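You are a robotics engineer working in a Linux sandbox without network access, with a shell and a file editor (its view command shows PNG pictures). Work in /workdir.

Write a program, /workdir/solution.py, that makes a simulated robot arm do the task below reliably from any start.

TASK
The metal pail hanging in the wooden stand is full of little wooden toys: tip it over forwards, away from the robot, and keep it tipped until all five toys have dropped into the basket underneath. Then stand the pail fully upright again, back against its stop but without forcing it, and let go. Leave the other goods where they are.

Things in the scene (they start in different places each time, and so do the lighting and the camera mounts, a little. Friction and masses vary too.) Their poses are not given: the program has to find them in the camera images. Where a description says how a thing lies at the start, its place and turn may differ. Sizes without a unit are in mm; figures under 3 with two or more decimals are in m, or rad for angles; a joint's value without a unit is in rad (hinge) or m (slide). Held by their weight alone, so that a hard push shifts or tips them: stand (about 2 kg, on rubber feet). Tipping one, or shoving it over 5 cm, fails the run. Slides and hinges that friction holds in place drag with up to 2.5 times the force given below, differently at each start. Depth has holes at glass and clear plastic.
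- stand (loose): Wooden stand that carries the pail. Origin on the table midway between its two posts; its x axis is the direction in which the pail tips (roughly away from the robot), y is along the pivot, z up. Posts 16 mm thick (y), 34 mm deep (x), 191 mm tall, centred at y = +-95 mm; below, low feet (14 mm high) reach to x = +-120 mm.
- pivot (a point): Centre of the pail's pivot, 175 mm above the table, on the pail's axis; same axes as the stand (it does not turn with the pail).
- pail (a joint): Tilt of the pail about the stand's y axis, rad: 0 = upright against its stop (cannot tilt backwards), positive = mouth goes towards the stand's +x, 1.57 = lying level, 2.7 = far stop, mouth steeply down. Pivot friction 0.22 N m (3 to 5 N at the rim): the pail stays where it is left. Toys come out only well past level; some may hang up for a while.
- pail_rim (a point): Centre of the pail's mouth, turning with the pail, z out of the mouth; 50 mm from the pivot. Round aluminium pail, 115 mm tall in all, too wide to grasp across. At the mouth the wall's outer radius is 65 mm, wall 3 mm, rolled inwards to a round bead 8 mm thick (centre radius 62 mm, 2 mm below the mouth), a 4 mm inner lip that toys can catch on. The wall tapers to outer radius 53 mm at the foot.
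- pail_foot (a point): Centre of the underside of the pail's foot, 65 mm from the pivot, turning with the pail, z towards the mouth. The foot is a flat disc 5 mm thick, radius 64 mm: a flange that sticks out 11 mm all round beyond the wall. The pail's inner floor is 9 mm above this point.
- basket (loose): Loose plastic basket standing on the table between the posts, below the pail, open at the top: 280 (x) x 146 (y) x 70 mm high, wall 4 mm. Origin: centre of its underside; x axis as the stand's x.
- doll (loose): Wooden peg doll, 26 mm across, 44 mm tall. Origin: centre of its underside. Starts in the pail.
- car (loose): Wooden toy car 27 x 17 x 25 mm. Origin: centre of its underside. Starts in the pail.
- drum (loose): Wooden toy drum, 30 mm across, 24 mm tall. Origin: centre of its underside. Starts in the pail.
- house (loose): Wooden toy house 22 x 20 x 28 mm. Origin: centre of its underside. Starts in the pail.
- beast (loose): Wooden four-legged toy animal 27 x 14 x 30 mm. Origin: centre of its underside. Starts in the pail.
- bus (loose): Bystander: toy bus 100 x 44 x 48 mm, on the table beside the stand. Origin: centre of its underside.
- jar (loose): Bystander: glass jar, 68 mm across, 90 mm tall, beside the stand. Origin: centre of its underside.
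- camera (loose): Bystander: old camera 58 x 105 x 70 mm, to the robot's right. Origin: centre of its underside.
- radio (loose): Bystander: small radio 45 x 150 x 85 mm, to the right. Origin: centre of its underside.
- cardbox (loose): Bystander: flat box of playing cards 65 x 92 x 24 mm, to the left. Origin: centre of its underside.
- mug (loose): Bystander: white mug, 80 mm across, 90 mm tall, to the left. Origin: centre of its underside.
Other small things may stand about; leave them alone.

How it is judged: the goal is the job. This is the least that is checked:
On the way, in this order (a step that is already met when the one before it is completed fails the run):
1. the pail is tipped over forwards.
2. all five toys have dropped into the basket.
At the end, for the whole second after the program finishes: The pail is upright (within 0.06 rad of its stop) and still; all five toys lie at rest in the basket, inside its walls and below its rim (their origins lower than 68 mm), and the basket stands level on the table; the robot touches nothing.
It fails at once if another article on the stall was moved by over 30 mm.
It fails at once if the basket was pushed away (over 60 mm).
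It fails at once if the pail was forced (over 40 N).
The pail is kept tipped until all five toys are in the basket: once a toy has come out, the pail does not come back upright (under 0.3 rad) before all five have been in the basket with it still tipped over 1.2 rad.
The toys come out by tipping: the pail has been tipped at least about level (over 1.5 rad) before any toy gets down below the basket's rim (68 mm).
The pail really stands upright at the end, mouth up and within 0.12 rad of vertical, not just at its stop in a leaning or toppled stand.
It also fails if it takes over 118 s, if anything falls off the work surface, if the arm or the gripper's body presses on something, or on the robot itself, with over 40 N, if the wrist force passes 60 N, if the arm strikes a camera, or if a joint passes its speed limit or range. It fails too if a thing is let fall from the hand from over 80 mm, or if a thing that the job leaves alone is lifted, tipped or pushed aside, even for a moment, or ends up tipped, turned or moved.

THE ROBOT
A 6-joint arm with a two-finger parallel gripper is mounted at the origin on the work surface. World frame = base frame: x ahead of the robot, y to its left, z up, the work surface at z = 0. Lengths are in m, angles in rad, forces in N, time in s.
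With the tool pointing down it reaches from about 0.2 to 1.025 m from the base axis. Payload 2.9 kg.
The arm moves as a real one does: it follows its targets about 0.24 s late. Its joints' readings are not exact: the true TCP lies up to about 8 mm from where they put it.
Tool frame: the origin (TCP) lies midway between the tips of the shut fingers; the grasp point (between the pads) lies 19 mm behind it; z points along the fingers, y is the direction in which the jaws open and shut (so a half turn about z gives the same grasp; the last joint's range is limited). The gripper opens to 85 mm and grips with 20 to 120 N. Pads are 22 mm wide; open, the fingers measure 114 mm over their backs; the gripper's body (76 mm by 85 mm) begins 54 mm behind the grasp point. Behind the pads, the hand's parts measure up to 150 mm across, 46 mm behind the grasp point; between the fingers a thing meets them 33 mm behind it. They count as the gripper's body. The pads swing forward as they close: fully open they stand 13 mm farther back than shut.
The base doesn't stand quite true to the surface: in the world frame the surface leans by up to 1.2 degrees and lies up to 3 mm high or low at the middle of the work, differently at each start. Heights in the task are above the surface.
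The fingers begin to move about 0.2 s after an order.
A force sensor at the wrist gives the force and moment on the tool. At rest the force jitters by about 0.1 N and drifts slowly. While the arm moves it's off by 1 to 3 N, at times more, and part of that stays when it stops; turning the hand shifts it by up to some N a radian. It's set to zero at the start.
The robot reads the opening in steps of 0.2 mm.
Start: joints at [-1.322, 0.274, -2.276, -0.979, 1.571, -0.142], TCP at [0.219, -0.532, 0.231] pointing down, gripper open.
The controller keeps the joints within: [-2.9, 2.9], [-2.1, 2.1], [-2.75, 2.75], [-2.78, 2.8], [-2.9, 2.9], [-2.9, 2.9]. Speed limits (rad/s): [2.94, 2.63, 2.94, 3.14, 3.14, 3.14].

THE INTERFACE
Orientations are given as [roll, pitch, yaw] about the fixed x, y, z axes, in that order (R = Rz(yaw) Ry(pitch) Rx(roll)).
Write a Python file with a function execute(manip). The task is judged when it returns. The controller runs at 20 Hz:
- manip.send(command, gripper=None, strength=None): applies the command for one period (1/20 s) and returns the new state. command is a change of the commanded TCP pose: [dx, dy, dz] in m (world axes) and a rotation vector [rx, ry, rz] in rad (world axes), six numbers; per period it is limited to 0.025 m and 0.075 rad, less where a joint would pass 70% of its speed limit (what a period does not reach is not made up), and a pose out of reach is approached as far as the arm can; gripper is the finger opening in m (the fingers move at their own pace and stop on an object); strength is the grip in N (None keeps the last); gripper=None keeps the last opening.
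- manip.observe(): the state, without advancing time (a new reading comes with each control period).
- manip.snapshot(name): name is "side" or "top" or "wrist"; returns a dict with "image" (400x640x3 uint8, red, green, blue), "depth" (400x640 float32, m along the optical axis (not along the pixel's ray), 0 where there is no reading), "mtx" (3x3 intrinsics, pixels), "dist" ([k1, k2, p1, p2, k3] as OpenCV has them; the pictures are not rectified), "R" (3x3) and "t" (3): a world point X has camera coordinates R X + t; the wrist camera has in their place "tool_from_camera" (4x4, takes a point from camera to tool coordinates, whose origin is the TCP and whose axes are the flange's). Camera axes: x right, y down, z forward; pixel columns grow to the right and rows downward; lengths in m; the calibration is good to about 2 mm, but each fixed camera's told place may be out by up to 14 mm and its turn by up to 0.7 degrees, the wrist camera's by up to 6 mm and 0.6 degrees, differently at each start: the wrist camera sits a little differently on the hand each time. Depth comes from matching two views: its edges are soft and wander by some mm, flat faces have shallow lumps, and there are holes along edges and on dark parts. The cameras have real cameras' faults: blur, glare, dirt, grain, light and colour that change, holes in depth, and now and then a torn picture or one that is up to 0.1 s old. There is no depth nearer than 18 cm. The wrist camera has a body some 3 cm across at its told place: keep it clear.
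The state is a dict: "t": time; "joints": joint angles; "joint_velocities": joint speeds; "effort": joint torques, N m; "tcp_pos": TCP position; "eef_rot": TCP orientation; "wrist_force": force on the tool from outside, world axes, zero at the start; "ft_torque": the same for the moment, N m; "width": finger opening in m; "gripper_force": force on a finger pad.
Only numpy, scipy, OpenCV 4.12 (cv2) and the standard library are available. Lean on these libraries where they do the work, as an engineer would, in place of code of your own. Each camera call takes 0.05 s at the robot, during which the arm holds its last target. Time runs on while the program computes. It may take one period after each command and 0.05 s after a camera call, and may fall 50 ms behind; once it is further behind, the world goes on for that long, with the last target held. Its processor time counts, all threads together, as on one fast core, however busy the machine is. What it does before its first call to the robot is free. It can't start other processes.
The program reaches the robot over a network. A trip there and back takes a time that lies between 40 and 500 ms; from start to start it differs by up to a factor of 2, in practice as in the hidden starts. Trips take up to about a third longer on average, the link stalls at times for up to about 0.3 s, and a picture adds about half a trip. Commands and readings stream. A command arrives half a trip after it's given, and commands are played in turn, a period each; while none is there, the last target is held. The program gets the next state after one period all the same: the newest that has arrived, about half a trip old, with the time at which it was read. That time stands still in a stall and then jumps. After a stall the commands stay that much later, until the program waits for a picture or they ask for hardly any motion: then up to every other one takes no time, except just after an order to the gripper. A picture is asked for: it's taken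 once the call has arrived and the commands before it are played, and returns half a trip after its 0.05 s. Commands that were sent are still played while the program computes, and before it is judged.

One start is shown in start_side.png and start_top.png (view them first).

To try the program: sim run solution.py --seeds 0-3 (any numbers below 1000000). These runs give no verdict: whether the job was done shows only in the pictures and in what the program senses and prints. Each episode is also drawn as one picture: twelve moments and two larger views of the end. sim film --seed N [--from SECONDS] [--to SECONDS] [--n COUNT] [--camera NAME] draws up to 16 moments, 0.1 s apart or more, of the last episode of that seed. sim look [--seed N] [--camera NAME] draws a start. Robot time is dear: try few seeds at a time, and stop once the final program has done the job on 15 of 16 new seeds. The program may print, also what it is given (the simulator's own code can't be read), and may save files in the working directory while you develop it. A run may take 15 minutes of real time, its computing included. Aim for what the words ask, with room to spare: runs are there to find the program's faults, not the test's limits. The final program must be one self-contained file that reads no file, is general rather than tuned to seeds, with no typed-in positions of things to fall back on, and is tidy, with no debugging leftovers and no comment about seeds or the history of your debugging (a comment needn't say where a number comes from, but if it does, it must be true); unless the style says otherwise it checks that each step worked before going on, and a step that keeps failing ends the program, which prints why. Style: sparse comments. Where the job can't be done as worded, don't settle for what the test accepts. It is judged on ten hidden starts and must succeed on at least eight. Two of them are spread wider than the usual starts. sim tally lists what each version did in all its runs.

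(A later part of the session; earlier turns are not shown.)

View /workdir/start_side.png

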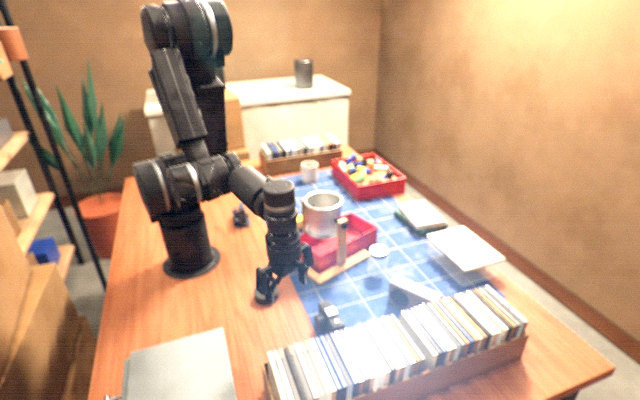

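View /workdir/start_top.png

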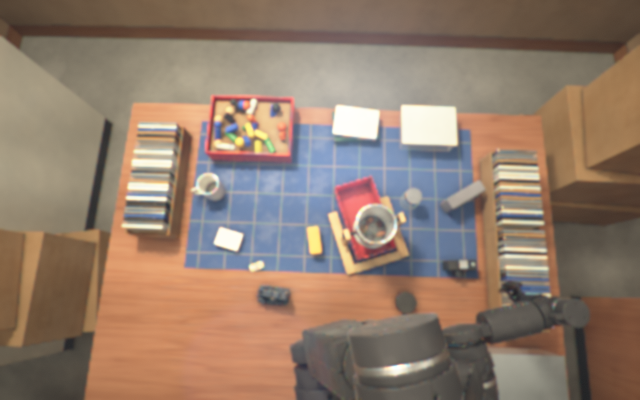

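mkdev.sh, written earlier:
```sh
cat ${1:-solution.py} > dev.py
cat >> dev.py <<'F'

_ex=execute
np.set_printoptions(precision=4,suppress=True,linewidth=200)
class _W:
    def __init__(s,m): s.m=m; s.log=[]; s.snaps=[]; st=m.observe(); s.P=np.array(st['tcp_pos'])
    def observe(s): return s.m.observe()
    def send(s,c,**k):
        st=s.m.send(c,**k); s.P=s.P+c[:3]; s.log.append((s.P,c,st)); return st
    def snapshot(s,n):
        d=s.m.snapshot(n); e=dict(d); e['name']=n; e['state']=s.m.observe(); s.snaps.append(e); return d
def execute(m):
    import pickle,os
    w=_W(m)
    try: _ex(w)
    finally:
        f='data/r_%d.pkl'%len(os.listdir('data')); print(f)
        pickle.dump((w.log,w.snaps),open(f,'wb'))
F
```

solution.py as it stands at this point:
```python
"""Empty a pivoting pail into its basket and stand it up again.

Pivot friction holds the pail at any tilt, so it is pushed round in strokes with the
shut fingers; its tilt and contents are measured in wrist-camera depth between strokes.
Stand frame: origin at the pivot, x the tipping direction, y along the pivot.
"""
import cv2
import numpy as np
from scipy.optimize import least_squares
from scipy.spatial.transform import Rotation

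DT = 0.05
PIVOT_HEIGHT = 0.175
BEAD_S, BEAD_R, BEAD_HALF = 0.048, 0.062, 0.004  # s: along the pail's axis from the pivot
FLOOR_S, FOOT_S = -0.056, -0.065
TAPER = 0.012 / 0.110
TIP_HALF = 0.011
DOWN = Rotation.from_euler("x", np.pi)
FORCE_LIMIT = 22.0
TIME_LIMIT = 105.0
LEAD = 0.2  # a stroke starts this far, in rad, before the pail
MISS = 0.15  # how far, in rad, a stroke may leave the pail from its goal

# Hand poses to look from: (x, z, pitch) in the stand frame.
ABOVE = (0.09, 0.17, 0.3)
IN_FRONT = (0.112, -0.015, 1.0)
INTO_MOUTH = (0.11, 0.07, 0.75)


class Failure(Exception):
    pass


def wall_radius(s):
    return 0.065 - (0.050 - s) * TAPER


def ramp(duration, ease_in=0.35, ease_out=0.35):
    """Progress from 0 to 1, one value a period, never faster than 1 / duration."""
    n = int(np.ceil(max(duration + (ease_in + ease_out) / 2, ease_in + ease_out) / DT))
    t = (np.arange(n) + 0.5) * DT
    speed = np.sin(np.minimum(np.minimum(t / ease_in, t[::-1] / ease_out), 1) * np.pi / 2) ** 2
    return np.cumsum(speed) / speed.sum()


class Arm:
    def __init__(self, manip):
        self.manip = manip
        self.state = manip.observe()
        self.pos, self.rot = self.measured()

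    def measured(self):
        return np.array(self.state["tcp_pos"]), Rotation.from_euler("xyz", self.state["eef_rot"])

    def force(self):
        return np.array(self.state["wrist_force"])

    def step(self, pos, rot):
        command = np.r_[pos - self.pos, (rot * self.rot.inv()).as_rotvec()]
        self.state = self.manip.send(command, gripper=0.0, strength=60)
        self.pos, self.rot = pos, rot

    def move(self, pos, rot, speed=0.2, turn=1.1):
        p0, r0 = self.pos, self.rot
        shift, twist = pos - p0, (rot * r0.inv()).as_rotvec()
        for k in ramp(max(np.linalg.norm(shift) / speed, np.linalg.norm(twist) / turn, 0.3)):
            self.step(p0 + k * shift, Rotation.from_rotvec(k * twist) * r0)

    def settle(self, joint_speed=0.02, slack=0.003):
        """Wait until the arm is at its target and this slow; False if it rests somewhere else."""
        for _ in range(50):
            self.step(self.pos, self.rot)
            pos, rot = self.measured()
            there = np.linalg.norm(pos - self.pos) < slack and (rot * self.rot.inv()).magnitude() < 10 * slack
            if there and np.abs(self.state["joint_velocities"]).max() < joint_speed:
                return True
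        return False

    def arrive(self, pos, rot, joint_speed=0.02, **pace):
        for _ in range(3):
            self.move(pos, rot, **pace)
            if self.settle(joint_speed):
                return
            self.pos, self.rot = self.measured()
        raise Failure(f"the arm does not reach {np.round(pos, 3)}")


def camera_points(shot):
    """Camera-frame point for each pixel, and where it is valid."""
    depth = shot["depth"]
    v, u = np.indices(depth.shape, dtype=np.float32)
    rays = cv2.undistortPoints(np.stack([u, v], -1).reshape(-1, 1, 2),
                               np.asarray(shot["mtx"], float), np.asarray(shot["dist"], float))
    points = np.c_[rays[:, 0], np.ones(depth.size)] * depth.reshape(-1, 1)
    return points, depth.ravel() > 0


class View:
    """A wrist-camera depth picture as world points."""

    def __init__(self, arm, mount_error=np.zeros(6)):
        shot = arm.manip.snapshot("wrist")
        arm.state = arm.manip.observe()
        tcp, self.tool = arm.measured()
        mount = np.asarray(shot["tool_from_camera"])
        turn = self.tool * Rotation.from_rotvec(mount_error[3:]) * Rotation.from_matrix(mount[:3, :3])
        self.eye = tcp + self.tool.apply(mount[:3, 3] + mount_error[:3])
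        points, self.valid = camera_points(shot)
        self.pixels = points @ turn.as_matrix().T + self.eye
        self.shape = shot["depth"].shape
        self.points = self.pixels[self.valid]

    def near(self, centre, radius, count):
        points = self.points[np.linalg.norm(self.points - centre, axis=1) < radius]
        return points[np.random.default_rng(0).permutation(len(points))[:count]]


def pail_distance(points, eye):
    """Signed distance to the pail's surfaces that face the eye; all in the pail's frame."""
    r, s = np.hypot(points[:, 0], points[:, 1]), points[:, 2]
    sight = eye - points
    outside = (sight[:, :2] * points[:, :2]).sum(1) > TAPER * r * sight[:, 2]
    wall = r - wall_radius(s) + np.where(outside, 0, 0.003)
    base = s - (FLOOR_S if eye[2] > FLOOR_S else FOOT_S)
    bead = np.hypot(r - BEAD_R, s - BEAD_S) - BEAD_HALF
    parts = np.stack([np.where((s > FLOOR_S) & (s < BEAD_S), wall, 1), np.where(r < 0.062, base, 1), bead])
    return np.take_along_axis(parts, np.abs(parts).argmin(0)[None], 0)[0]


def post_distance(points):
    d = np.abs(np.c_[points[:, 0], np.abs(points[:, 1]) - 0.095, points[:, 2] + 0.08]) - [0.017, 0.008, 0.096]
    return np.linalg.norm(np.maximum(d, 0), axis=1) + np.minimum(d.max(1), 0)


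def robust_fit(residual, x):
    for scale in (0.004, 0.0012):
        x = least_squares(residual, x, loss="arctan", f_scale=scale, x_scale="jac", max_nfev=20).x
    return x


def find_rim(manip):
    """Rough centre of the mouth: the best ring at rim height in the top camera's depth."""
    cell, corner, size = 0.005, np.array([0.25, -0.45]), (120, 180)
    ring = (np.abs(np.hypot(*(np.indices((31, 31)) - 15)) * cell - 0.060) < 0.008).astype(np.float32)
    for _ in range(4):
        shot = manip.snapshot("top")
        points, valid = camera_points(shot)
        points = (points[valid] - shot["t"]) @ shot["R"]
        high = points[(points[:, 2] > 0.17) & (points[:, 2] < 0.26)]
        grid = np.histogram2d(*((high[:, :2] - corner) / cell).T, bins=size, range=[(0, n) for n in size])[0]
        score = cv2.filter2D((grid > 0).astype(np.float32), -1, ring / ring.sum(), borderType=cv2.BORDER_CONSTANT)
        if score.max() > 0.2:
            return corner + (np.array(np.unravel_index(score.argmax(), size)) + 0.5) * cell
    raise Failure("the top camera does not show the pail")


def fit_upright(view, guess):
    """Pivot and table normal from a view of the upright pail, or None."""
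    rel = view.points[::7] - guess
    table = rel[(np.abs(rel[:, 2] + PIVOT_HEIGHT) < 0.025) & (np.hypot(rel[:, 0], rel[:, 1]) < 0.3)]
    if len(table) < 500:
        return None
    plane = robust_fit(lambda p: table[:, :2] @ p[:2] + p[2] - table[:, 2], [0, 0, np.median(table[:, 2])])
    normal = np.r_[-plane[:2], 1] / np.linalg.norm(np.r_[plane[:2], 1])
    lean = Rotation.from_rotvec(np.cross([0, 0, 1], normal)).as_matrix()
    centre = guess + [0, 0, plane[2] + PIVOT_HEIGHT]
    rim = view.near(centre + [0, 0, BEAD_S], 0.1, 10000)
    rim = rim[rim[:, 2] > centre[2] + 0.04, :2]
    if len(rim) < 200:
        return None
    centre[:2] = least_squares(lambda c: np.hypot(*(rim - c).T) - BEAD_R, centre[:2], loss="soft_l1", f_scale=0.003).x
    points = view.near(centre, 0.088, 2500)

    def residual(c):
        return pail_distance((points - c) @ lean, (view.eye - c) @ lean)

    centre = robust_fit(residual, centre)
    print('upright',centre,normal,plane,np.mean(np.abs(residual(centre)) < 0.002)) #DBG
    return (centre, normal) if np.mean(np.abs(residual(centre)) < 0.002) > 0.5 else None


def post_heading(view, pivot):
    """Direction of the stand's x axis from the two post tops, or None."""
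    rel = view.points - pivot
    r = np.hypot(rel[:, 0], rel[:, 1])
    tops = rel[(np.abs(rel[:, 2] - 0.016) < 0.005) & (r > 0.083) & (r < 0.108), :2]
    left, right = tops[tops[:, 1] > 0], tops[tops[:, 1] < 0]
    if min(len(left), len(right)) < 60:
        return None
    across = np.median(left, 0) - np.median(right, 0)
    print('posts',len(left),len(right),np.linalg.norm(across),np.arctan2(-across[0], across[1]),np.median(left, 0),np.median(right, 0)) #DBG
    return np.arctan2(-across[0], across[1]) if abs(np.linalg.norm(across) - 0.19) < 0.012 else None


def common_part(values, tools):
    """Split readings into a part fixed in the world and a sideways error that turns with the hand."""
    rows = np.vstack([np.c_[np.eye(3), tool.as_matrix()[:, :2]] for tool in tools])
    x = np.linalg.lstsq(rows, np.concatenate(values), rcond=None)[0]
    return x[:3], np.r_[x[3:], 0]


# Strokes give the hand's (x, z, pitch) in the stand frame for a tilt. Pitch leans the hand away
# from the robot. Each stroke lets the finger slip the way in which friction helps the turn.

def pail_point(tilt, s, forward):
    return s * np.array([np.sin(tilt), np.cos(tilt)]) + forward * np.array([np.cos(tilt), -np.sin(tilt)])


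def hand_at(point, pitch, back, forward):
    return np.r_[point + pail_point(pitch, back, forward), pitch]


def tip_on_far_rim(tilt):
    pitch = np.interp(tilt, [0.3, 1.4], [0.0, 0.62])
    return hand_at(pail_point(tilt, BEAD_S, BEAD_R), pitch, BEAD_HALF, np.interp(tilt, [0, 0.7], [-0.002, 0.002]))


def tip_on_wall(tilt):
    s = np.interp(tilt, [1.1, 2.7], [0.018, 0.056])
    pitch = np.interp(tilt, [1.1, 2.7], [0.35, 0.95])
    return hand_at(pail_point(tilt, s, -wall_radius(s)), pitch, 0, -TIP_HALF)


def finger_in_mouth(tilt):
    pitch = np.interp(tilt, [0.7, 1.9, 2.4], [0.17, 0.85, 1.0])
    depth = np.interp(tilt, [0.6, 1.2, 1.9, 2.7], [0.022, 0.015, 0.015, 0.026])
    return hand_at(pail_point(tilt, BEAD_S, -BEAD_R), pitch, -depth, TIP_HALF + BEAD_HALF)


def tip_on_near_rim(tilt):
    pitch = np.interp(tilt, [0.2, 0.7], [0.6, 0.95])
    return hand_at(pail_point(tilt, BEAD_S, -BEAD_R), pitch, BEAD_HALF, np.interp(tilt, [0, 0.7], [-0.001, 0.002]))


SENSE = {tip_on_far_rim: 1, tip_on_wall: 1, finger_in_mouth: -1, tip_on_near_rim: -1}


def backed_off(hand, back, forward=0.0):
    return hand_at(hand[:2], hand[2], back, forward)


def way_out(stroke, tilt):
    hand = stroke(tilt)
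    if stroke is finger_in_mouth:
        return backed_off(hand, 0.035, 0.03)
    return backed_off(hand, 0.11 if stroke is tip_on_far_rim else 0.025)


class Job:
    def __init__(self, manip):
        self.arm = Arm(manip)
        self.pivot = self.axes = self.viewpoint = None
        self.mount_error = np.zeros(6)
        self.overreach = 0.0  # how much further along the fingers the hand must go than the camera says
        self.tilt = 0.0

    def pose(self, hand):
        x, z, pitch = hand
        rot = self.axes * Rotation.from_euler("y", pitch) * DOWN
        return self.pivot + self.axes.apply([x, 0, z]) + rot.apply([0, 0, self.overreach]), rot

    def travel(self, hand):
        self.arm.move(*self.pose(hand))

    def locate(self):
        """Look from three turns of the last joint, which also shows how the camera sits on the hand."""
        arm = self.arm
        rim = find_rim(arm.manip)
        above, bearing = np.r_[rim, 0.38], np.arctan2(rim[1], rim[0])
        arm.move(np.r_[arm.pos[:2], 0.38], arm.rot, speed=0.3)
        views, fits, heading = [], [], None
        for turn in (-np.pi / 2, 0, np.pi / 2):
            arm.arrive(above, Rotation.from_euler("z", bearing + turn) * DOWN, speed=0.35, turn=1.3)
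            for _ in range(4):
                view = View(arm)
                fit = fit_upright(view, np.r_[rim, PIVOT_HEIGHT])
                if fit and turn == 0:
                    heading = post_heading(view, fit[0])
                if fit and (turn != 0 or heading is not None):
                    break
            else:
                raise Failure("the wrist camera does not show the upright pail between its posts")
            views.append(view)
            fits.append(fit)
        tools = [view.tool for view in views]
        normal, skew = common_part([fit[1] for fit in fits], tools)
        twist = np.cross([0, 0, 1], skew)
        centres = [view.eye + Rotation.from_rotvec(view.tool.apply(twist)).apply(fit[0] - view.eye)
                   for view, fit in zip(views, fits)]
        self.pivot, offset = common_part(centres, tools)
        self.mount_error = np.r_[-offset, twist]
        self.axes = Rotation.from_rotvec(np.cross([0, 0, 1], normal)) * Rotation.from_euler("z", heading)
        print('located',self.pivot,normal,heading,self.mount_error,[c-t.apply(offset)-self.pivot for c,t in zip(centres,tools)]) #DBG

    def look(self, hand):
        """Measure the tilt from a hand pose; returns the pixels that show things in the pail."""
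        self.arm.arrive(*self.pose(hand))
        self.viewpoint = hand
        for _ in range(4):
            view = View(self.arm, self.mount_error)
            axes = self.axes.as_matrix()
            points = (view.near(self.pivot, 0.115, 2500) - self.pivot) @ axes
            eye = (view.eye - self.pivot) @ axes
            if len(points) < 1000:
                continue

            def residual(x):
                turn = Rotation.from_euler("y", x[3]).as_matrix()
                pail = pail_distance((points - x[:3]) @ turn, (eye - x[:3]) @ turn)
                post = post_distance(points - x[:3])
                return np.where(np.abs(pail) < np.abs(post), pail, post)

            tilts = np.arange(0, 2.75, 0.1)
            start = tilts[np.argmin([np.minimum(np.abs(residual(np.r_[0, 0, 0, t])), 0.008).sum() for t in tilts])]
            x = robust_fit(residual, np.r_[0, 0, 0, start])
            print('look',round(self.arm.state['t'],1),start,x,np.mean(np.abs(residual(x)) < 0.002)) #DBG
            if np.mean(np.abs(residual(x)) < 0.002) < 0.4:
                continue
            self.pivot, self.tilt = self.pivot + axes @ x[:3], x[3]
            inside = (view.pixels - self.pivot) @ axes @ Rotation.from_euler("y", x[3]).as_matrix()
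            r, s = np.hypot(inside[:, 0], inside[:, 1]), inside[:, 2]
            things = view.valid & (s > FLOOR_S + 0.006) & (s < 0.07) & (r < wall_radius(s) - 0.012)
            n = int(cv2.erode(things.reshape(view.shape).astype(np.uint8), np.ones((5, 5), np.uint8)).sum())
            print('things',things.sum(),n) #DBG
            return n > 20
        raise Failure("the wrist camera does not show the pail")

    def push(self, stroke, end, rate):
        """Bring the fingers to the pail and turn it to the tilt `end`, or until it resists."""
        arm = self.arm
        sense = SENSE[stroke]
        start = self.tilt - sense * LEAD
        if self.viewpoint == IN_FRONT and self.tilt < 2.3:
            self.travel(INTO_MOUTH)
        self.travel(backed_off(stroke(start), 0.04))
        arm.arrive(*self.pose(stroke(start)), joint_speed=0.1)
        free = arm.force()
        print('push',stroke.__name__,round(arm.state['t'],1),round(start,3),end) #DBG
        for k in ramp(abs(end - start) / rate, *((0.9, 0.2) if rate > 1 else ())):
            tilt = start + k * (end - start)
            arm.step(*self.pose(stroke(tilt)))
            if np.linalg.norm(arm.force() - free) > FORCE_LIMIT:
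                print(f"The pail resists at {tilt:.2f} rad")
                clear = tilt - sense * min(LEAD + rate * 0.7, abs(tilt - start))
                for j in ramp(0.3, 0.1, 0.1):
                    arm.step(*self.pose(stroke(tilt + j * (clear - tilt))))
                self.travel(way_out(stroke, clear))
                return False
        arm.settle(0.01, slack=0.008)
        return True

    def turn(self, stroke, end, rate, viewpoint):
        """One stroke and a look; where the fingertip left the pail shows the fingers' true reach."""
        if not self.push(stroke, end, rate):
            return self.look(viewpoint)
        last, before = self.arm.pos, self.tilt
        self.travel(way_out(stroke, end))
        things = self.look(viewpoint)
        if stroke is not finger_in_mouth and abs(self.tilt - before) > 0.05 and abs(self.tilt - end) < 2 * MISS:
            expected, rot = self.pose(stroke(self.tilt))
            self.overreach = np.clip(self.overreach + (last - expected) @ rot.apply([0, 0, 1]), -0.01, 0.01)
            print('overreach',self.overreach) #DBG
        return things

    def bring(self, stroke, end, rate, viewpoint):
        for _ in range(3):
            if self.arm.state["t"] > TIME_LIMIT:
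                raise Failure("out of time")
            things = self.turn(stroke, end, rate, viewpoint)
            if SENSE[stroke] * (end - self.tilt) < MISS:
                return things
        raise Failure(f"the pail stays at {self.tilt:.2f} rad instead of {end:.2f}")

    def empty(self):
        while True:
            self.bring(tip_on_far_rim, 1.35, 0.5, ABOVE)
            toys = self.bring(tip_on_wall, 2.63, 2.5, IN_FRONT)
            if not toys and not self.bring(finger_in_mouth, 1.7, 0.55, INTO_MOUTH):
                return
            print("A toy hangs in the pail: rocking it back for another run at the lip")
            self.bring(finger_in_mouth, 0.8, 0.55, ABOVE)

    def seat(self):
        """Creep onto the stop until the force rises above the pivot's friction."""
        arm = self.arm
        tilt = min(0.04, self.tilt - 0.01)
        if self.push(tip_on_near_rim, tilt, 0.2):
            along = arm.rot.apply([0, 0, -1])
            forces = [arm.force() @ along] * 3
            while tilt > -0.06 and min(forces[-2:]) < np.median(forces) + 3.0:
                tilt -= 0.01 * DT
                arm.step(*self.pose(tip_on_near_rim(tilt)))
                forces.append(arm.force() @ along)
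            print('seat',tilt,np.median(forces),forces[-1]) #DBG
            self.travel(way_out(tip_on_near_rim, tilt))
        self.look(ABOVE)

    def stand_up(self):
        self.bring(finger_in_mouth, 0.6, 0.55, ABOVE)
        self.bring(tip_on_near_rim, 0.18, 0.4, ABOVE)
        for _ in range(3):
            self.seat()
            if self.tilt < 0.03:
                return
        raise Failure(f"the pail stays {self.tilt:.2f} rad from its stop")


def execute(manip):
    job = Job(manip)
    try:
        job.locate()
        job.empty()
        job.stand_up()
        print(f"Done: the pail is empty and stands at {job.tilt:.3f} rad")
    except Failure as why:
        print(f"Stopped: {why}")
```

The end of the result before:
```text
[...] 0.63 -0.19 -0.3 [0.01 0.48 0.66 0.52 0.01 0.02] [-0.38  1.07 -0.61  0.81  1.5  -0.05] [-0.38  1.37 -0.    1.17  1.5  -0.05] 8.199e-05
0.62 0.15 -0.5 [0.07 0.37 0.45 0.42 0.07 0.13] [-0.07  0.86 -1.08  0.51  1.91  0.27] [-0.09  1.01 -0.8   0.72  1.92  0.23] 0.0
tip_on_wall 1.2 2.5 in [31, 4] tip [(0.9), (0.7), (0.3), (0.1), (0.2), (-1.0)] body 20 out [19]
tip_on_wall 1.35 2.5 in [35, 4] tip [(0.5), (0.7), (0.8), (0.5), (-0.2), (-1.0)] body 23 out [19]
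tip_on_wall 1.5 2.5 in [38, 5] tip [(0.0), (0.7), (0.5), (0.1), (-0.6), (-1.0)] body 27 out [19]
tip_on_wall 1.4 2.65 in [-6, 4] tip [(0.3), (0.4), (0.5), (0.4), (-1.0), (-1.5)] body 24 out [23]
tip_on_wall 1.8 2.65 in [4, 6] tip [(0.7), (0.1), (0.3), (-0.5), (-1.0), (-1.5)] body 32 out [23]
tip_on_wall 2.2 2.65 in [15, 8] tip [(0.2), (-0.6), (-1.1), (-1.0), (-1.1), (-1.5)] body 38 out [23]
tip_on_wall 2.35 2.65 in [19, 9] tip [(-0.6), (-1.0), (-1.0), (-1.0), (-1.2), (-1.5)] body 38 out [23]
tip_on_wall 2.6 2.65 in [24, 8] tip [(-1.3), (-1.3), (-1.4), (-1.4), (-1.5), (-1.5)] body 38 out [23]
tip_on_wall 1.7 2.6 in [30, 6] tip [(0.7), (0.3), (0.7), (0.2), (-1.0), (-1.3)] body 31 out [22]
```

```bash
cd /workdir; sh mkdev.sh slow.py; sim run dev.py --seeds 22-24 | grep -v -e 'upright \[' -e posts -e located
```

```text
seed 22: ran (48.84 s, 0.53 s of it while the program computed)
  peaks (forces smoothed over 0.04 s; joint_speed as a share of its limit): {'wrist_N': 8.28, 'joint_speed': 0.4}
  printed:
    push tip_on_far_rim 13.7 -0.2 1.35
    look 21.1 1.3 [ 0.     -0.0002 -0.0006  1.3135] 0.8412
    things 1434 561
    overreach 0.002419456602139759
    push tip_on_wall 23.3 1.114 2.4
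    look 39.8 2.5 [-0.0012  0.001  -0.0015  2.4141] 0.954
    things 0 0
    overreach -8.25225189653553e-05
    push finger_in_mouth 41.8 2.614 1.7
    look 47.2 1.7000000000000002 [ 0.0006 -0.0003  0.0006  1.6944] 0.9492
    things 0 0
    Done: the pail is empty and stands at 1.694 rad
    data/r_9.pkl
seed 23: ran (52.97 s, 0.51 s of it while the program computed)
  peaks (forces smoothed over 0.04 s; joint_speed as a share of its limit): {'wrist_N': 7.9, 'joint_speed': 0.4}
  printed:
    push tip_on_far_rim 15.1 -0.2 1.35
    look 23.0 1.3 [ 0.0022  0.0004 -0.0009  1.2646] 0.822
    things 1703 939
    overreach 0.00711147547747508
    push tip_on_wall 25.5 1.065 2.4
    look 43.1 2.4000000000000004 [ 0.0024  0.0014 -0.0038  2.3982] 0.9572
    things 0 0
    overreach 0.006485376873329587
    push finger_in_mouth 45.2 2.598 1.7
    look 51.3 1.7000000000000002 [-0.0004 -0.0006  0.0018  1.7139] 0.9628
    things 0 0
    Done: the pail is empty and stands at 1.714 rad
    data/r_10.pkl
seed 24: ran (75.63 s, 1.07 s of it while the program computed)
  peaks (forces smoothed over 0.04 s; joint_speed as a share of its limit): {'wrist_N': 9.38, 'joint_speed': 0.41}
  printed:
    push tip_on_far_rim 14.6 -0.2 1.35
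    look 22.1 1.3 [-0.0013 -0.0002 -0.0012  1.3106] 0.8484
    things 1202 704
    overreach 0.0014769044264355518
    push tip_on_wall 24.4 1.111 2.4
    look 41.0 2.5 [-0.0018  0.0005 -0.0007  2.4229] 0.864
    things 1163 518
    overreach -0.0013067381641412394
    A toy hangs in the pail: rocking it back for another run at the lip
    push finger_in_mouth 43.0 2.623 0.8
    look 50.6 0.8 [ 0.0024 -0.0005  0.0007  0.7694] 0.9308
    things 535 245
    push tip_on_far_rim 52.9 0.569 1.35
    look 58.8 1.3 [-0.0001 -0.      0.0001  1.349 ] 0.8792
    things 795 352
    overreach -0.0012349141108328797
    push tip_on_wall 61.0 1.149 2.63
    look 66.0 2.7 [-0.0023  0.0005 -0.0008  2.6342] 0.952
    things 0 0
    overreach -0.00381510736241239
    push finger_in_mouth 68.0 2.834 1.7
    look 73.9 1.7000000000000002 [ 0.0008 -0.0002 -0.0003  1.6941] 0.9552
    things 0 0
    Done: the pail is empty and stands at 1.694 rad
    data/r_11.pkl
seed 22 drawn, picture: /workdir/pics/film_12_22.png
seed 23 drawn, picture: /workdir/pics/film_12_23.png
seed 24 drawn, picture: /workdir/pics/film_12_24.png
3 run
```

```bash
cd /workdir; python3 - <<'E'
import pickle,numpy as np,cv2
np.set_printoptions(precision=4,suppress=True,linewidth=200)
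log,sn=pickle.load(open('data/r_11.pkl','rb'))
im=[cv2.resize(s['image'][0:330,140:460,::-1],None,fx=1.25,fy=1.25,interpolation=cv2.INTER_CUBIC) for s in sn[5:9]]
cv2.imwrite('a.png',np.hstack(im))
pr=None
for P,c,st in log:
    if 61.3<st['t']<63.4 and pr: print(round(st['t'],2),round(np.linalg.norm(c[:3])*20,3),round(np.linalg.norm(st['tcp_pos']-pr['tcp_pos'])/max(st['t']-pr['t'],1e-3),3),((st['tcp_pos']-P)*1000).round(1),st['wrist_force'].round(1))
    pr=st
E
```

View /workdir/a.png

```text
61.35 0.047 0.003 [-5.  -0.4 -0.1] [ 0.7 -1.  -0. ]
61.4 0.064 0.003 [-8.3 -0.5 -0.8] [ 0.6 -1.   0.2]
61.45 0.083 0.002 [-12.4  -0.5  -1.5] [ 0.7 -1.1 -0. ]
61.5 0.102 0.002 [-17.6  -0.6  -2. ] [ 0.6 -1.  -0.1]
61.55 0.122 0.001 [-23.7  -0.7  -2. ] [ 0.5 -1.  -0.1]
61.6 0.142 0.001 [-30.7  -0.8  -1.4] [ 0.7 -1.1  0.3]
61.64 0.161 0.007 [-38.7  -0.9  -0.2] [ 0.9 -0.8  0.2]
61.7 0.179 0.012 [-47.3  -1.1   1.8] [ 0.5 -1.2  0. ]
61.75 0.196 0.027 [-56.9  -1.3   4.7] [ 1.1 -0.9  0. ]
61.8 0.21 0.027 [-66.7  -1.4   9.3] [-0.3 -1.  -0.7]
61.85 0.222 0.018 [-74.3  -1.8  16.6] [-0.2 -0.9 -1.2]
61.89 0.232 0.058 [-79.7  -2.2  26.2] [-0.6 -1.1  0.4]
61.95 0.238 0.079 [-81.8  -2.9  37.7] [-0.3 -0.4  1. ]
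62.0 0.241 0.085 [-82.7  -3.5  49.6] [-0.5 -0.   0.5]
62.05 0.235 0.092 [-81.3  -4.2  61.3] [0.6 0.4 0.4]
62.1 0.171 0.107 [-77.2  -4.8  69.8] [-9.1 -0.1  7.2]
62.15 0.077 0.122 [-71.5  -5.1  73. ] [-6.5 -0.7  6.1]
62.2 0.009 0.146 [-64.3  -5.3  72.4] [-7.  -0.   6.5]
62.25 0.0 0.167 [-56.1  -5.4  70.5] [-5.8  0.1  7.7]
62.3 0.0 0.184 [-47.4  -5.4  67.5] [-5.1 -0.5  7.3]
62.35 0.0 0.197 [-38.6  -5.3  63.2] [-4.1 -1.8  6.7]
62.4 0.0 0.208 [-29.9  -5.2  57.3] [-1.1 -1.9  6.5]
62.45 0.0 0.217 [-22.   -5.2  50. ] [-1.5 -1.5  7.7]
62.5 0.0 0.224 [-14.9  -5.   41.3] [-0.7  0.2  7.3]
62.55 0.0 0.224 [-9.2 -5.  31.7] [-5.  -2.5  6.5]
62.6 0.0 0.211 [-4.9 -4.9 22. ] [ 0.3 -1.3  5.1]
62.65 0.0 0.181 [-1.8 -4.8 13.5] [1.4 0.1 5. ]
62.7 0.0 0.133 [-0.1 -4.7  7.1] [ 2.1 -1.9  5.5]
62.75 0.0 0.085 [ 0.4 -4.6  2.9] [ 2.7 -1.7  4.8]
62.8 0.0 0.045 [ 0.1 -4.5  0.6] [ 5.1 -1.8  3.3]
62.85 0.0 0.013 [-0.1 -4.2  0.1] [ 7.7 -4.1  3.5]
62.9 0.0 0.01 [-0.1 -3.9  0.5] [ 4.2 -1.8  1.6]
62.95 0.0 0.013 [-0.3 -3.5  0.9] [ 2.6 -1.4 -0. ]
63.0 0.0 0.011 [-0.5 -3.1  1.2] [ 2.2 -1.7  0.6]
63.05 0.0 0.01 [-0.5 -2.6  1.4] [ 2.2 -1.6  0.9]
63.1 0.0 0.01 [-0.5 -2.1  1.3] [ 1.4 -1.1  0.7]
63.15 0.0 0.009 [-0.4 -1.7  1.2] [ 1.9 -1.2  0.5]
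63.2 0.0 0.008 [-0.3 -1.3  1.1] [ 1.5 -1.2  1. ]
63.25 0.0 0.007 [-0.2 -1.   0.9] [ 1.8 -1.3  1.1]
63.3 0.0 0.005 [-0.1 -0.8  0.8] [ 1.2 -1.3  1.4]
63.35 0.001 0.003 [-0.1 -0.7  0.7] [ 1.7 -1.6  1.4]
```

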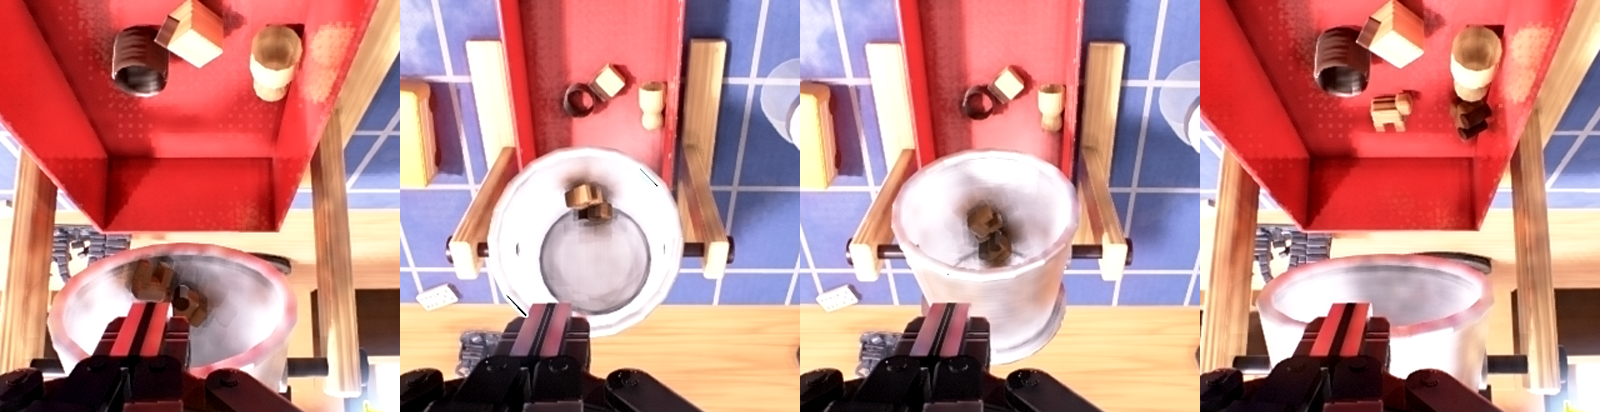

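```bash
cd /workdir; python3 - <<'E'
s=open('solution.py').read()
s=''.join(l for l in s.splitlines(True) if '#DBG' not in l)
a=s.index('    def look(self'); 
s=s[:a]+'''    def look(self, hand):
        """Measure the pivot and the tilt from a hand pose; True if toys are seen in the pail."""
        self.arm.arrive(*self.pose(hand), speed=TRAVEL_SPEED)
        self.viewpoint = hand
        for _ in range(4):
            view = View(self.arm, self.mount_error)
            fit = fit_tilted(view, self.pivot, self.axes)
            if fit:
                self.pivot, self.tilt = fit
                toys = shows_toys(view, self.pivot, self.axes * Rotation.from_euler("y", self.tilt))
                print(f"{self.arm.state['t']:.1f} s: tilt {self.tilt:.3f} rad, {'toys inside' if toys else 'empty'}")
                return toys
        raise Failure("the wrist camera does not show the pail")

    def push(self, stroke, end, rate):
        """Bring the fingers to the pail and turn it to the tilt `end`; False, and off it, if it resists."""
        arm, sense = self.arm, SENSE[stroke]
        if arm.state["t"] > LAST_START:
            raise Failure(f"out of time with the pail at {self.tilt:.2f} rad")
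        if self.viewpoint == self.in_front and self.tilt < 2.3:
            self.travel(OVER_MOUTH)
        start = self.tilt - sense * LEAD
        self.travel(backed_off(stroke(start), 0.04))
        arm.arrive(*self.pose(stroke(start)), joint_speed=0.1)
        free = arm.force()
        easing = (0.9, 0.2) if stroke is tip_on_wall else (0.35, 0.35)
        for k in ramp(abs(end - start) / rate, *easing):
            tilt = start + k * (end - start)
            arm.step(*self.pose(stroke(tilt)))
            if np.linalg.norm(arm.force() - free) > FORCE_LIMIT:
                print(f"The pail resists near {tilt:.2f} rad")
                clear = tilt - sense * min(LEAD + rate * 0.7, abs(tilt - start))
                for j in ramp(abs(clear - tilt) / 1.5, 0.1, 0.1):
                    arm.step(*self.pose(stroke(tilt + j * (clear - tilt))))
                self.travel(way_out(stroke, clear))
                return False
        arm.settle(0.01, slack=0.008)
        return True

    def turn(self, stroke, end, rate, viewpoint):
        """One stroke and a look; where the fingertip left the pail shows the fingers' true reach."""
        if not self.push(stroke, end, rate):
            return self.look(viewpoint)
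        last, before = self.arm.pos, self.tilt
        self.travel(way_out(stroke, end))
        toys = self.look(viewpoint)
        if stroke is not finger_in_mouth and abs(self.tilt - before) > 0.05 and abs(self.tilt - end) < 2 * MISS:
            expected, rot = self.pose(stroke(self.tilt))
            self.overreach = np.clip(self.overreach + (last - expected) @ rot.apply([0, 0, 1]), -0.012, 0.012)
        return toys

    def bring(self, stroke, end, rate, viewpoint):
        for _ in range(3):
            toys = self.turn(stroke, end, rate, viewpoint)
            if SENSE[stroke] * (end - self.tilt) < MISS:
                return toys
        raise Failure(f"the pail stays at {self.tilt:.2f} rad instead of {end:.2f}")

    def empty(self):
        """Pour in one quick sweep, so that the toys reach the lip fast and tumble over it."""
        for _ in range(3):
            self.bring(tip_on_far_rim, 1.35, 0.55, ABOVE)
            if self.bring(tip_on_wall, 2.64, 2.5, self.in_front):
                self.arm.wait(2.0)
            # Still tipped, but the whole inside shows, and a hung toy slides back for another run.
            if not self.bring(finger_in_mouth, 0.65, 0.6, ABOVE):
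                return
        raise Failure("a toy stays in the pail")

    def seat(self):
        """Creep onto the stop until the force rises above the pivot's friction."""
        arm = self.arm
        tilt = min(0.035, self.tilt - 0.01)
        if self.push(tip_on_near_rim, tilt, 0.2):
            arm.wait(0.3)
            along = arm.rot.apply([0, 0, -1])
            forces = [arm.force() @ along] * 3
            while tilt > -0.06 and min(forces[-2:]) < np.median(forces) + 3.0:
                tilt -= 0.01 * DT
                arm.step(*self.pose(tip_on_near_rim(tilt)))
                forces.append(arm.force() @ along)
            self.travel(way_out(tip_on_near_rim, tilt))
        self.look(ABOVE)

    def stand_up(self):
        self.bring(tip_on_near_rim, 0.18, 0.4, ABOVE)
        for _ in range(3):
            self.seat()
            if self.tilt < 0.025:
                return
        raise Failure(f"the pail stays {self.tilt:.2f} rad from its stop")


def execute(manip):
    job = Job(manip)
    try:
        job.locate()
        job.empty()
        job.stand_up()
        print("Done: the pail is empty and upright")
    except Failure as why:
        print(f"Stopped: {why}")
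'''
s=s.replace('''def common_part(''','''def fit_tilted(view, pivot, axes):
    """Pivot and tilt from a view of the pail and posts, or None."""
    points = axes.inv().apply(view.near(pivot, 0.115, 2500) - pivot)
    eye = axes.inv().apply(view.eye - pivot)

    def residual(x):
        turn = Rotation.from_euler("y", x[3]).as_matrix()
        pail = pail_distance((points - x[:3]) @ turn, (eye - x[:3]) @ turn)
        post = post_distance(points - x[:3])
        return np.where(np.abs(pail) < np.abs(post), pail, post)

    if len(points) < 1000:
        return None
    starts = [np.r_[0, 0, 0, tilt] for tilt in np.arange(0, 2.75, 0.1)]
    x = robust_fit(residual, min(starts, key=lambda x: np.minimum(np.abs(residual(x)), 0.008).sum()))
    return (pivot + axes.apply(x[:3]), x[3]) if np.mean(np.abs(residual(x)) < 0.002) > 0.5 else None


def shows_toys(view, pivot, pail_axes):
    points = (view.pixels - pivot) @ pail_axes.as_matrix()
    r, s = np.hypot(points[:, 0], points[:, 1]), points[:, 2]
    inside = view.valid & (s > FLOOR_S + 0.006) & (s < 0.07) & (r < wall_radius(s) - 0.012)
    return cv2.erode(inside.reshape(view.shape).astype(np.uint8), np.ones((4, 4), np.uint8)).sum() > 20


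def common_part(''')
s=s.replace('''    def move(self, pos''','''    def wait(self, duration):
        for _ in range(round(duration / DT)):
            self.step(self.pos, self.rot)

    def move(self, pos''')
s=s.replace("TIME_LIMIT = 105.0\n","LAST_START = 106.0  # no stroke begins later than this, in s\n")
s=s.replace("speed=0.2, turn=1.1","speed=0.25, turn=1.1").replace(", speed=TRAVEL_SPEED","")
s=s.replace('''# Hand poses to look from: (x, z, pitch) in the stand frame.
ABOVE = (0.09, 0.17, 0.3)
IN_FRONT = (0.112, -0.015, 1.0)
INTO_MOUTH = (0.11, 0.07, 0.75)
''','''# Hand poses clear of the pail: (x, z, pitch) in the stand frame.
ABOVE = (0.09, 0.17, 0.3)
OVER_MOUTH = (0.11, 0.07, 0.75)
''')
s=s.replace("self.pivot = self.axes = self.viewpoint = None","self.pivot = self.axes = self.in_front = self.viewpoint = None")
s=s.replace('''Rotation.from_euler("z", heading)
''','''Rotation.from_euler("z", heading)
        far = np.interp(np.hypot(*rim), [0.59, 0.67], [0, 1])  # a steeper hand reaches further
        self.in_front = (0.112, -0.015 + 0.025 * far, 1.0 - 0.25 * far)
''')
s=s.replace('''    for _ in range(4):
        shot = manip.snapshot("top")''','''    for name in ("top", "top", "side", "side"):
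        shot = manip.snapshot(name)''').replace("in the top camera's depth","in a fixed camera's depth").replace("the top camera does not show the pail","the fixed cameras do not show the pail")
open('solution.py','w').write(s)
E
python3 - <<'E'
import pickle,glob,numpy as np,cv2,solution as S
np.set_printoptions(precision=3,suppress=True)
cell, corner, size = 0.005, np.array([0.25, -0.45]), (120, 180)
ring = (np.abs(np.hypot(*(np.indices((31, 31)) - 15)) * cell - 0.060) < 0.008).astype(np.float32)
for f in sorted(glob.glob('data/*.pkl')):
  for shot in pickle.load(open(f,'rb'))[1]:
    if shot['name']=='wrist': continue
    p,v=S.camera_points(shot); p=(p[v]-shot['t'])@shot['R']
    high=p[(p[:,2]>.17)&(p[:,2]<.26)]
    grid = np.histogram2d(*((high[:, :2] - corner) / cell).T, bins=size, range=[(0, n) for n in size])[0]
    sc = cv2.filter2D((grid > 0).astype(np.float32), -1, ring / ring.sum(), borderType=cv2.BORDER_CONSTANT)
    i=np.unravel_index(sc.argmax(), size); m=sc.max(); sc[max(i[0]-30,0):i[0]+30,max(i[1]-30,0):i[1]+30]=0
    c=corner+(np.array(i)+.5)*cell
    k=(p[:,0]>c[0]+.1)&(p[:,0]<1.05)&(abs(p[:,1])<.42)
    print(f,shot['name'],c,round(m,2),round(sc.max(),2),'clutter',np.sort(p[k,2])[[-100,-10]])
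E
sed -n 1,135p solution.py
```

```text
data/ex1_0.pkl top [ 0.478 -0.098] 0.75 0.08 clutter [0.107 0.117]
data/ex1_0.pkl side [ 0.468 -0.098] 0.72 0.06 clutter [0.085 0.097]
data/r_1.pkl top [ 0.478 -0.098] 0.75 0.08 clutter [0.107 0.117]
data/r_10.pkl top [ 0.473 -0.052] 0.67 0.09 clutter [0.1   0.109]
data/r_11.pkl top [0.508 0.067] 0.65 0.09 clutter [0.1   0.107]
data/r_2.pkl top [ 0.453 -0.112] 0.62 0.08 clutter [0.09  0.098]
data/r_3.pkl top [0.438 0.148] 0.67 0.09 clutter [0.099 0.108]
data/r_4.pkl top [ 0.478 -0.013] 0.64 0.09 clutter [0.109 0.12 ]
data/r_5.pkl top [ 0.588 -0.153] 0.64 0.07 clutter [0.089 0.103]
data/r_6.pkl top [ 0.588 -0.008] 0.71 0.09 clutter [0.104 0.112]
data/r_7.pkl top [ 0.483 -0.013] 0.69 0.09 clutter [0.107 0.114]
data/r_8.pkl top [ 0.552 -0.107] 0.64 0.09 clutter [0.099 0.109]
data/r_9.pkl top [ 0.552 -0.107] 0.64 0.09 clutter [0.099 0.109]
"""Empty a pivoting pail into its basket and stand it up again.

Pivot friction holds the pail at any tilt, so it is pushed round in strokes with the
shut fingers; its tilt and contents are measured in wrist-camera depth between strokes.
Stand frame: origin at the pivot, x the tipping direction, y along the pivot.
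"""
import cv2
import numpy as np
from scipy.optimize import least_squares
from scipy.spatial.transform import Rotation

DT = 0.05
PIVOT_HEIGHT = 0.175
BEAD_S, BEAD_R, BEAD_HALF = 0.048, 0.062, 0.004  # s: along the pail's axis from the pivot
FLOOR_S, FOOT_S = -0.056, -0.065
TAPER = 0.012 / 0.110
TIP_HALF = 0.011
DOWN = Rotation.from_euler("x", np.pi)
FORCE_LIMIT = 22.0
LAST_START = 106.0  # no stroke begins later than this, in s
LEAD = 0.2  # a stroke starts this far, in rad, before the pail
MISS = 0.15  # how far, in rad, a stroke may leave the pail from its goal

# Hand poses clear of the pail: (x, z, pitch) in the stand frame.
ABOVE = (0.09, 0.17, 0.3)
OVER_MOUTH = (0.11, 0.07, 0.75)


class Failure(Exception):
    pass


def wall_radius(s):
    return 0.065 - (0.050 - s) * TAPER


def ramp(duration, ease_in=0.35, ease_out=0.35):
    """Progress from 0 to 1, one value a period, never faster than 1 / duration."""
    n = int(np.ceil(max(duration + (ease_in + ease_out) / 2, ease_in + ease_out) / DT))
    t = (np.arange(n) + 0.5) * DT
    speed = np.sin(np.minimum(np.minimum(t / ease_in, t[::-1] / ease_out), 1) * np.pi / 2) ** 2
    return np.cumsum(speed) / speed.sum()


class Arm:
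    def __init__(self, manip):
        self.manip = manip
        self.state = manip.observe()
        self.pos, self.rot = self.measured()

    def measured(self):
        return np.array(self.state["tcp_pos"]), Rotation.from_euler("xyz", self.state["eef_rot"])

    def force(self):
        return np.array(self.state["wrist_force"])

    def step(self, pos, rot):
        command = np.r_[pos - self.pos, (rot * self.rot.inv()).as_rotvec()]
        self.state = self.manip.send(command, gripper=0.0, strength=60)
        self.pos, self.rot = pos, rot

    def wait(self, duration):
        for _ in range(round(duration / DT)):
            self.step(self.pos, self.rot)

    def move(self, pos, rot, speed=0.25, turn=1.1):
        p0, r0 = self.pos, self.rot
        shift, twist = pos - p0, (rot * r0.inv()).as_rotvec()
        for k in ramp(max(np.linalg.norm(shift) / speed, np.linalg.norm(twist) / turn, 0.3)):
            self.step(p0 + k * shift, Rotation.from_rotvec(k * twist) * r0)

    def settle(self, joint_speed=0.02, slack=0.003):
        """Wait until the arm is at its target and this slow; False if it rests somewhere else."""
        for _ in range(50):
            self.step(self.pos, self.rot)
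            pos, rot = self.measured()
            there = np.linalg.norm(pos - self.pos) < slack and (rot * self.rot.inv()).magnitude() < 10 * slack
            if there and np.abs(self.state["joint_velocities"]).max() < joint_speed:
                return True
        return False

    def arrive(self, pos, rot, joint_speed=0.02, **pace):
        for _ in range(3):
            self.move(pos, rot, **pace)
            if self.settle(joint_speed):
                return
            self.pos, self.rot = self.measured()
        raise Failure(f"the arm does not reach {np.round(pos, 3)}")


def camera_points(shot):
    """Camera-frame point for each pixel, and where it is valid."""
    depth = shot["depth"]
    v, u = np.indices(depth.shape, dtype=np.float32)
    rays = cv2.undistortPoints(np.stack([u, v], -1).reshape(-1, 1, 2),
                               np.asarray(shot["mtx"], float), np.asarray(shot["dist"], float))
    points = np.c_[rays[:, 0], np.ones(depth.size)] * depth.reshape(-1, 1)
    return points, depth.ravel() > 0


class View:
    """A wrist-camera depth picture as world points."""

    def __init__(self, arm, mount_error=np.zeros(6)):
        shot = arm.manip.snapshot("wrist")
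        arm.state = arm.manip.observe()
        tcp, self.tool = arm.measured()
        mount = np.asarray(shot["tool_from_camera"])
        turn = self.tool * Rotation.from_rotvec(mount_error[3:]) * Rotation.from_matrix(mount[:3, :3])
        self.eye = tcp + self.tool.apply(mount[:3, 3] + mount_error[:3])
        points, self.valid = camera_points(shot)
        self.pixels = points @ turn.as_matrix().T + self.eye
        self.shape = shot["depth"].shape
        self.points = self.pixels[self.valid]

    def near(self, centre, radius, count):
        points = self.points[np.linalg.norm(self.points - centre, axis=1) < radius]
        return points[np.random.default_rng(0).permutation(len(points))[:count]]


def pail_distance(points, eye):
    """Signed distance to the pail's surfaces that face the eye; all in the pail's frame."""
    r, s = np.hypot(points[:, 0], points[:, 1]), points[:, 2]
    sight = eye - points
    outside = (sight[:, :2] * points[:, :2]).sum(1) > TAPER * r * sight[:, 2]
    wall = r - wall_radius(s) + np.where(outside, 0, 0.003)
    base = s - (FLOOR_S if eye[2] > FLOOR_S else FOOT_S)
    bead = np.hypot(r - BEAD_R, s - BEAD_S) - BEAD_HALF
    parts = np.stack([np.where((s > FLOOR_S) & (s < BEAD_S), wall, 1), np.where(r < 0.062, base, 1), bead])
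    return np.take_along_axis(parts, np.abs(parts).argmin(0)[None], 0)[0]


def post_distance(points):
    d = np.abs(np.c_[points[:, 0], np.abs(points[:, 1]) - 0.095, points[:, 2] + 0.08]) - [0.017, 0.008, 0.096]
    return np.linalg.norm(np.maximum(d, 0), axis=1) + np.minimum(d.max(1), 0)
```

```bash
cd /workdir; python3 - <<'E'
import pickle,glob,numpy as np,cv2,solution as S
from scipy.stats import binned_statistic_2d as B
np.set_printoptions(linewidth=220)
for f in ['data/r_5.pkl','data/r_4.pkl']:
    shot=pickle.load(open(f,'rb'))[1][0]
    p,v=S.camera_points(shot); p=(p[v]-shot['t'])@shot['R']
    H=B(p[:,0],p[:,1],p[:,2],'median',bins=[np.arange(.64,1.02,.03),np.arange(-.51,.46,.03)])[0]
    print('    ',(np.arange(-.51,.43,.03)*100+1.5).round().astype(int))
    for x,h in zip(np.arange(.655,1.02,.03),H): print('%.2f'%x,np.array2string(np.nan_to_num(h*1000).clip(-99).astype(int),formatter={'int':lambda a:'%3d'%a}))
E
```

```text
     [-50 -46 -43 -40 -37 -34 -31 -28 -25 -22 -19 -16 -13 -10  -7  -4  -1   2   5   8  11  14  17  20  23  26  29  32  35  38  41  44]
0.66 [-15 -12 -14 -12 -14 -12  -9   2   0  89 198 179 191 111   4  -6  -8   0  41   9  -5  -3  -5  -6  -1   0  -2  -2   1   0  -3   0]
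0.69 [-17 -15 -13 -14 -12 -12 -14 -11  19  43   0   0   0  -1   4  -6  -7  35  39  -5  -7  -4  -5  -6  -5  -2  -2  -1   0  -3   0   0]
0.72 [-18 -16 -14 -16 -13 -14 -13 -10  -2  -5  19  16  -1  -1   2  -9  -8  15  -5  -7  -6  -4  -2  -3  -3  -5  -3  -3  -4  -1  -1   0]
0.75 [-17 -15 -15 -12 -13 -15 -13   7  -3  -8  -9  -9  -1 -12 -11  -8  -6  -8  -9  -9  -6  -7   0  49  56  52  55  51  50  53  56  59]
0.78 [-16 -15 -17 -18 -16 -15 -15  -1  19  19   9  -8  -3 -11 -11  -8 -10  -6  -9  -8  -8  -8   3  49  48  70  66  57  79  70  60  71]
0.81 [-20  41  57  58  59  59  59  60  -9  -8   5  31  -8 -10 -12  -8  -6  -6  -8  -9  -8  -6  -4  55  47  60  79  77  68  57  61  59]
0.84 [-13  54  56  59  60  61  60  60  -9 -16 -12  14  35  32  25  20  27  -9 -10  -9 -11  -7   8  56  49  49  51  78  59  58  76  84]
0.87 [-10  50  57  58  57  60  61  60 -12 -16 -11  25  39  39  40  40  36  -9 -11  -6  -7  -5  16  52  50  48  47  74  66  52  67  62]
0.90 [-18  53  54  55  57  56  58  58  -8 -14 -12  29  37  39  37  37  39  -8 -12  -8 -10  -8  -2  47  50  50  47  50  70  49  62  63]
0.93 [-17  56  56  56  56  56  56  56  42 -16 -14  31  36  37  38  38  40  -6 -10  -8 -12  -9  -3  47  75  58  46  53  82  79  67  51]
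0.96 [-17  56  54  53  53  53  53  52 -17 -19 -18   3  22  12  28  36  32  -9 -15 -14 -10 -11  -5  45  50  49  47  53  65  65  64  48]
0.99 [-45   0   0   0   0   0   0   7 -34 -34 -48 -44   0 -31 -27   0 -33 -36 -29 -18 -18 -19 -13  55  54  45  53  52  56  60  60  54]
     [-50 -46 -43 -40 -37 -34 -31 -28 -25 -22 -19 -16 -13 -10  -7  -4  -1   2   5   8  11  14  17  20  23  26  29  32  35  38  41  44]
0.66 [  8   9  11  13   8   7   7   9   8   8  13  97  14  14  12  10  19  17  21  49  29  17  15  13  12  16  14  15  15  15  15  16]
0.69 [  9  12   8   9   9   9   8   9  10   9  12  10   9  10  12  11  13  56  17  13  13  13  12  10  10  10  13  15  14  13  13  14]
0.72 [  4   8  11  11   8  10   9   8   8  12  10  11  12  10  10  11  12  10  11  15  13  13  13  13  11  12  11  14  15  12  15  13]
0.75 [  5   5   6   8  10  11  10  11   8   9   9  10  11   8  11  14  13  11  12  10  10  13  18  47  65  59  60  60  62  49  54  55]
0.78 [  5   6   6   3   5   9  11  10   9   8  10  10   6  10  11  10  13  12   9  14  12  12  19  67  71  96  71  73  92  82  77  83]
0.81 [  6   9  12  13  14  12  14  16  12   7   9   8  10  12  10  11  11  14  13  12  12  16  16  69  69  85  93  85  88  92  79  73]
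0.84 [  4  20  82  82  84  83  84  86  84   8   7   9  19  33  29  34  35  20  11  13   9  11  18  76  78  67  81 104  90  71  90  90]
0.87 [  4  64  82  86  82  84  84  83  81   9  11  34  58  62  61  61  61  45  13  15  12   7  15  76  85  67  67  95  94  71  85  73]
0.90 [ 12  51  83  85  83  81  83  83  83   8  10  28  60  59  60  60  62  46  10  12  12  11  16  67  64  67  66  70  88  66  78  93]
0.93 [  8  59  81  83  82  80  84  85  82   8   8  22  60  61  60  61  62  41   6   8   8  11  11  65  70  83  67  69  91  84  83  82]
0.96 [  3  53  83  82  82  78  84  84  68   5   7  11  56  59  61  59  59  29  12   6   6   9  11  68  67  75  68  70  91  98 105  70]
0.99 [  3   0  58  49  42  50   0  16   6   8   0   6  25   0   0   0  44  12  12   5   0   6   6  78  70  71  74  78  79  75  76  73]
```

```bash
cd /workdir; sim run solution.py --seeds 100-103 | tee run1.txt
```

```text
seed 100: ran (63.2 s, 0.65 s of it while the program computed)
  peaks (forces smoothed over 0.04 s; joint_speed as a share of its limit): {'wrist_N': 15.02, 'joint_speed': 0.43}
  printed:
    22.4 s: tilt 1.273 rad, toys inside
    29.9 s: tilt 2.694 rad, empty
    40.3 s: tilt 0.657 rad, empty
    48.7 s: tilt 0.210 rad, empty
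    61.6 s: tilt 0.001 rad, empty
    Done: the pail is empty and upright
seed 101: ran (65.36 s, 0.6 s of it while the program computed)
  peaks (forces smoothed over 0.04 s; joint_speed as a share of its limit): {'wrist_N': 24.32, 'joint_speed': 0.4}
  printed:
    22.6 s: tilt 1.255 rad, toys inside
    30.2 s: tilt 2.697 rad, empty
    40.8 s: tilt 0.685 rad, empty
    49.7 s: tilt 0.203 rad, empty
    63.7 s: tilt -0.001 rad, empty
    Done: the pail is empty and upright
seed 102: ran (66.23 s, 0.62 s of it while the program computed)
  peaks (forces smoothed over 0.04 s; joint_speed as a share of its limit): {'wrist_N': 12.81, 'joint_speed': 0.4}
  printed:
    23.6 s: tilt 1.352 rad, toys inside
    31.4 s: tilt 2.687 rad, empty
    42.0 s: tilt 0.580 rad, empty
    50.5 s: tilt 0.220 rad, empty
    64.6 s: tilt 0.000 rad, empty
    Done: the pail is empty and upright
seed 103: ran (61.63 s, 0.65 s of it while the program computed)
  peaks (forces smoothed over 0.04 s; joint_speed as a share of its limit): {'wrist_N': 12.68, 'joint_speed': 0.4}
  printed:
    21.2 s: tilt 1.299 rad, toys inside
    28.6 s: tilt 2.694 rad, empty
    38.7 s: tilt 0.649 rad, empty
    47.1 s: tilt 0.207 rad, empty
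    60.0 s: tilt 0.001 rad, empty
    Done: the pail is empty and upright
seed 100 drawn, picture: /workdir/pics/film_16_100.png
seed 101 drawn, picture: /workdir/pics/film_16_101.png
seed 102 drawn, picture: /workdir/pics/film_16_102.png
seed 103 drawn, picture: /workdir/pics/film_16_103.png
4 run
```

```bash
cd /workdir; python3 - <<'E'
s=open('solution.py').read()
s=s.replace('''        last, before = self.arm.pos, self.tilt
''','''        # The arm gives under load; that counts for the slow seating, not for the quick sweep.
        last = self.arm.pos if stroke is tip_on_near_rim else self.arm.measured()[0]
        before = self.tilt
''').replace("tip_on_wall, 2.64, 2.5","tip_on_wall, 2.61, 2.5")
open('solution.py','w').write(s)
E
sim run solution.py --seeds 101,104,105,106 | tee run2.txt
```

```text
seed 101: ran (64.44 s, 0.64 s of it while the program computed)
  peaks (forces smoothed over 0.04 s; joint_speed as a share of its limit): {'wrist_N': 16.68, 'joint_speed': 0.4}
  printed:
    22.6 s: tilt 1.255 rad, toys inside
    30.2 s: tilt 2.642 rad, empty
    40.8 s: tilt 0.686 rad, empty
    49.5 s: tilt 0.205 rad, empty
    62.8 s: tilt -0.000 rad, empty
    Done: the pail is empty and upright
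seed 104: ran (63.81 s, 0.64 s of it while the program computed)
  peaks (forces smoothed over 0.04 s; joint_speed as a share of its limit): {'wrist_N': 15.13, 'joint_speed': 0.4}
  printed:
    22.1 s: tilt 1.290 rad, toys inside
    29.8 s: tilt 2.640 rad, empty
    40.2 s: tilt 0.671 rad, empty
    49.2 s: tilt 0.217 rad, empty
    62.2 s: tilt 0.001 rad, empty
    Done: the pail is empty and upright
seed 105: ran (64.96 s, 0.8 s of it while the program computed)
  peaks (forces smoothed over 0.04 s; joint_speed as a share of its limit): {'wrist_N': 16.7, 'joint_speed': 0.41}
  printed:
    23.8 s: tilt 1.272 rad, toys inside
    31.5 s: tilt 2.618 rad, empty
    42.1 s: tilt 0.650 rad, empty
    50.9 s: tilt 0.210 rad, empty
    63.3 s: tilt 0.003 rad, empty
    Done: the pail is empty and upright
seed 106: ran (60.36 s, 0.64 s of it while the program computed)
  peaks (forces smoothed over 0.04 s; joint_speed as a share of its limit): {'wrist_N': 15.06, 'joint_speed': 0.45}
  printed:
    21.4 s: tilt 1.271 rad, toys inside
    28.8 s: tilt 2.637 rad, empty
    38.7 s: tilt 0.677 rad, empty
    46.9 s: tilt 0.228 rad, empty
    58.8 s: tilt 0.001 rad, empty
    Done: the pail is empty and upright
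seed 101 drawn, picture: /workdir/pics/film_20_101.png
seed 104 drawn, picture: /workdir/pics/film_20_104.png
seed 105 drawn, picture: /workdir/pics/film_20_105.png
seed 106 drawn, picture: /workdir/pics/film_20_106.png
4 run
```

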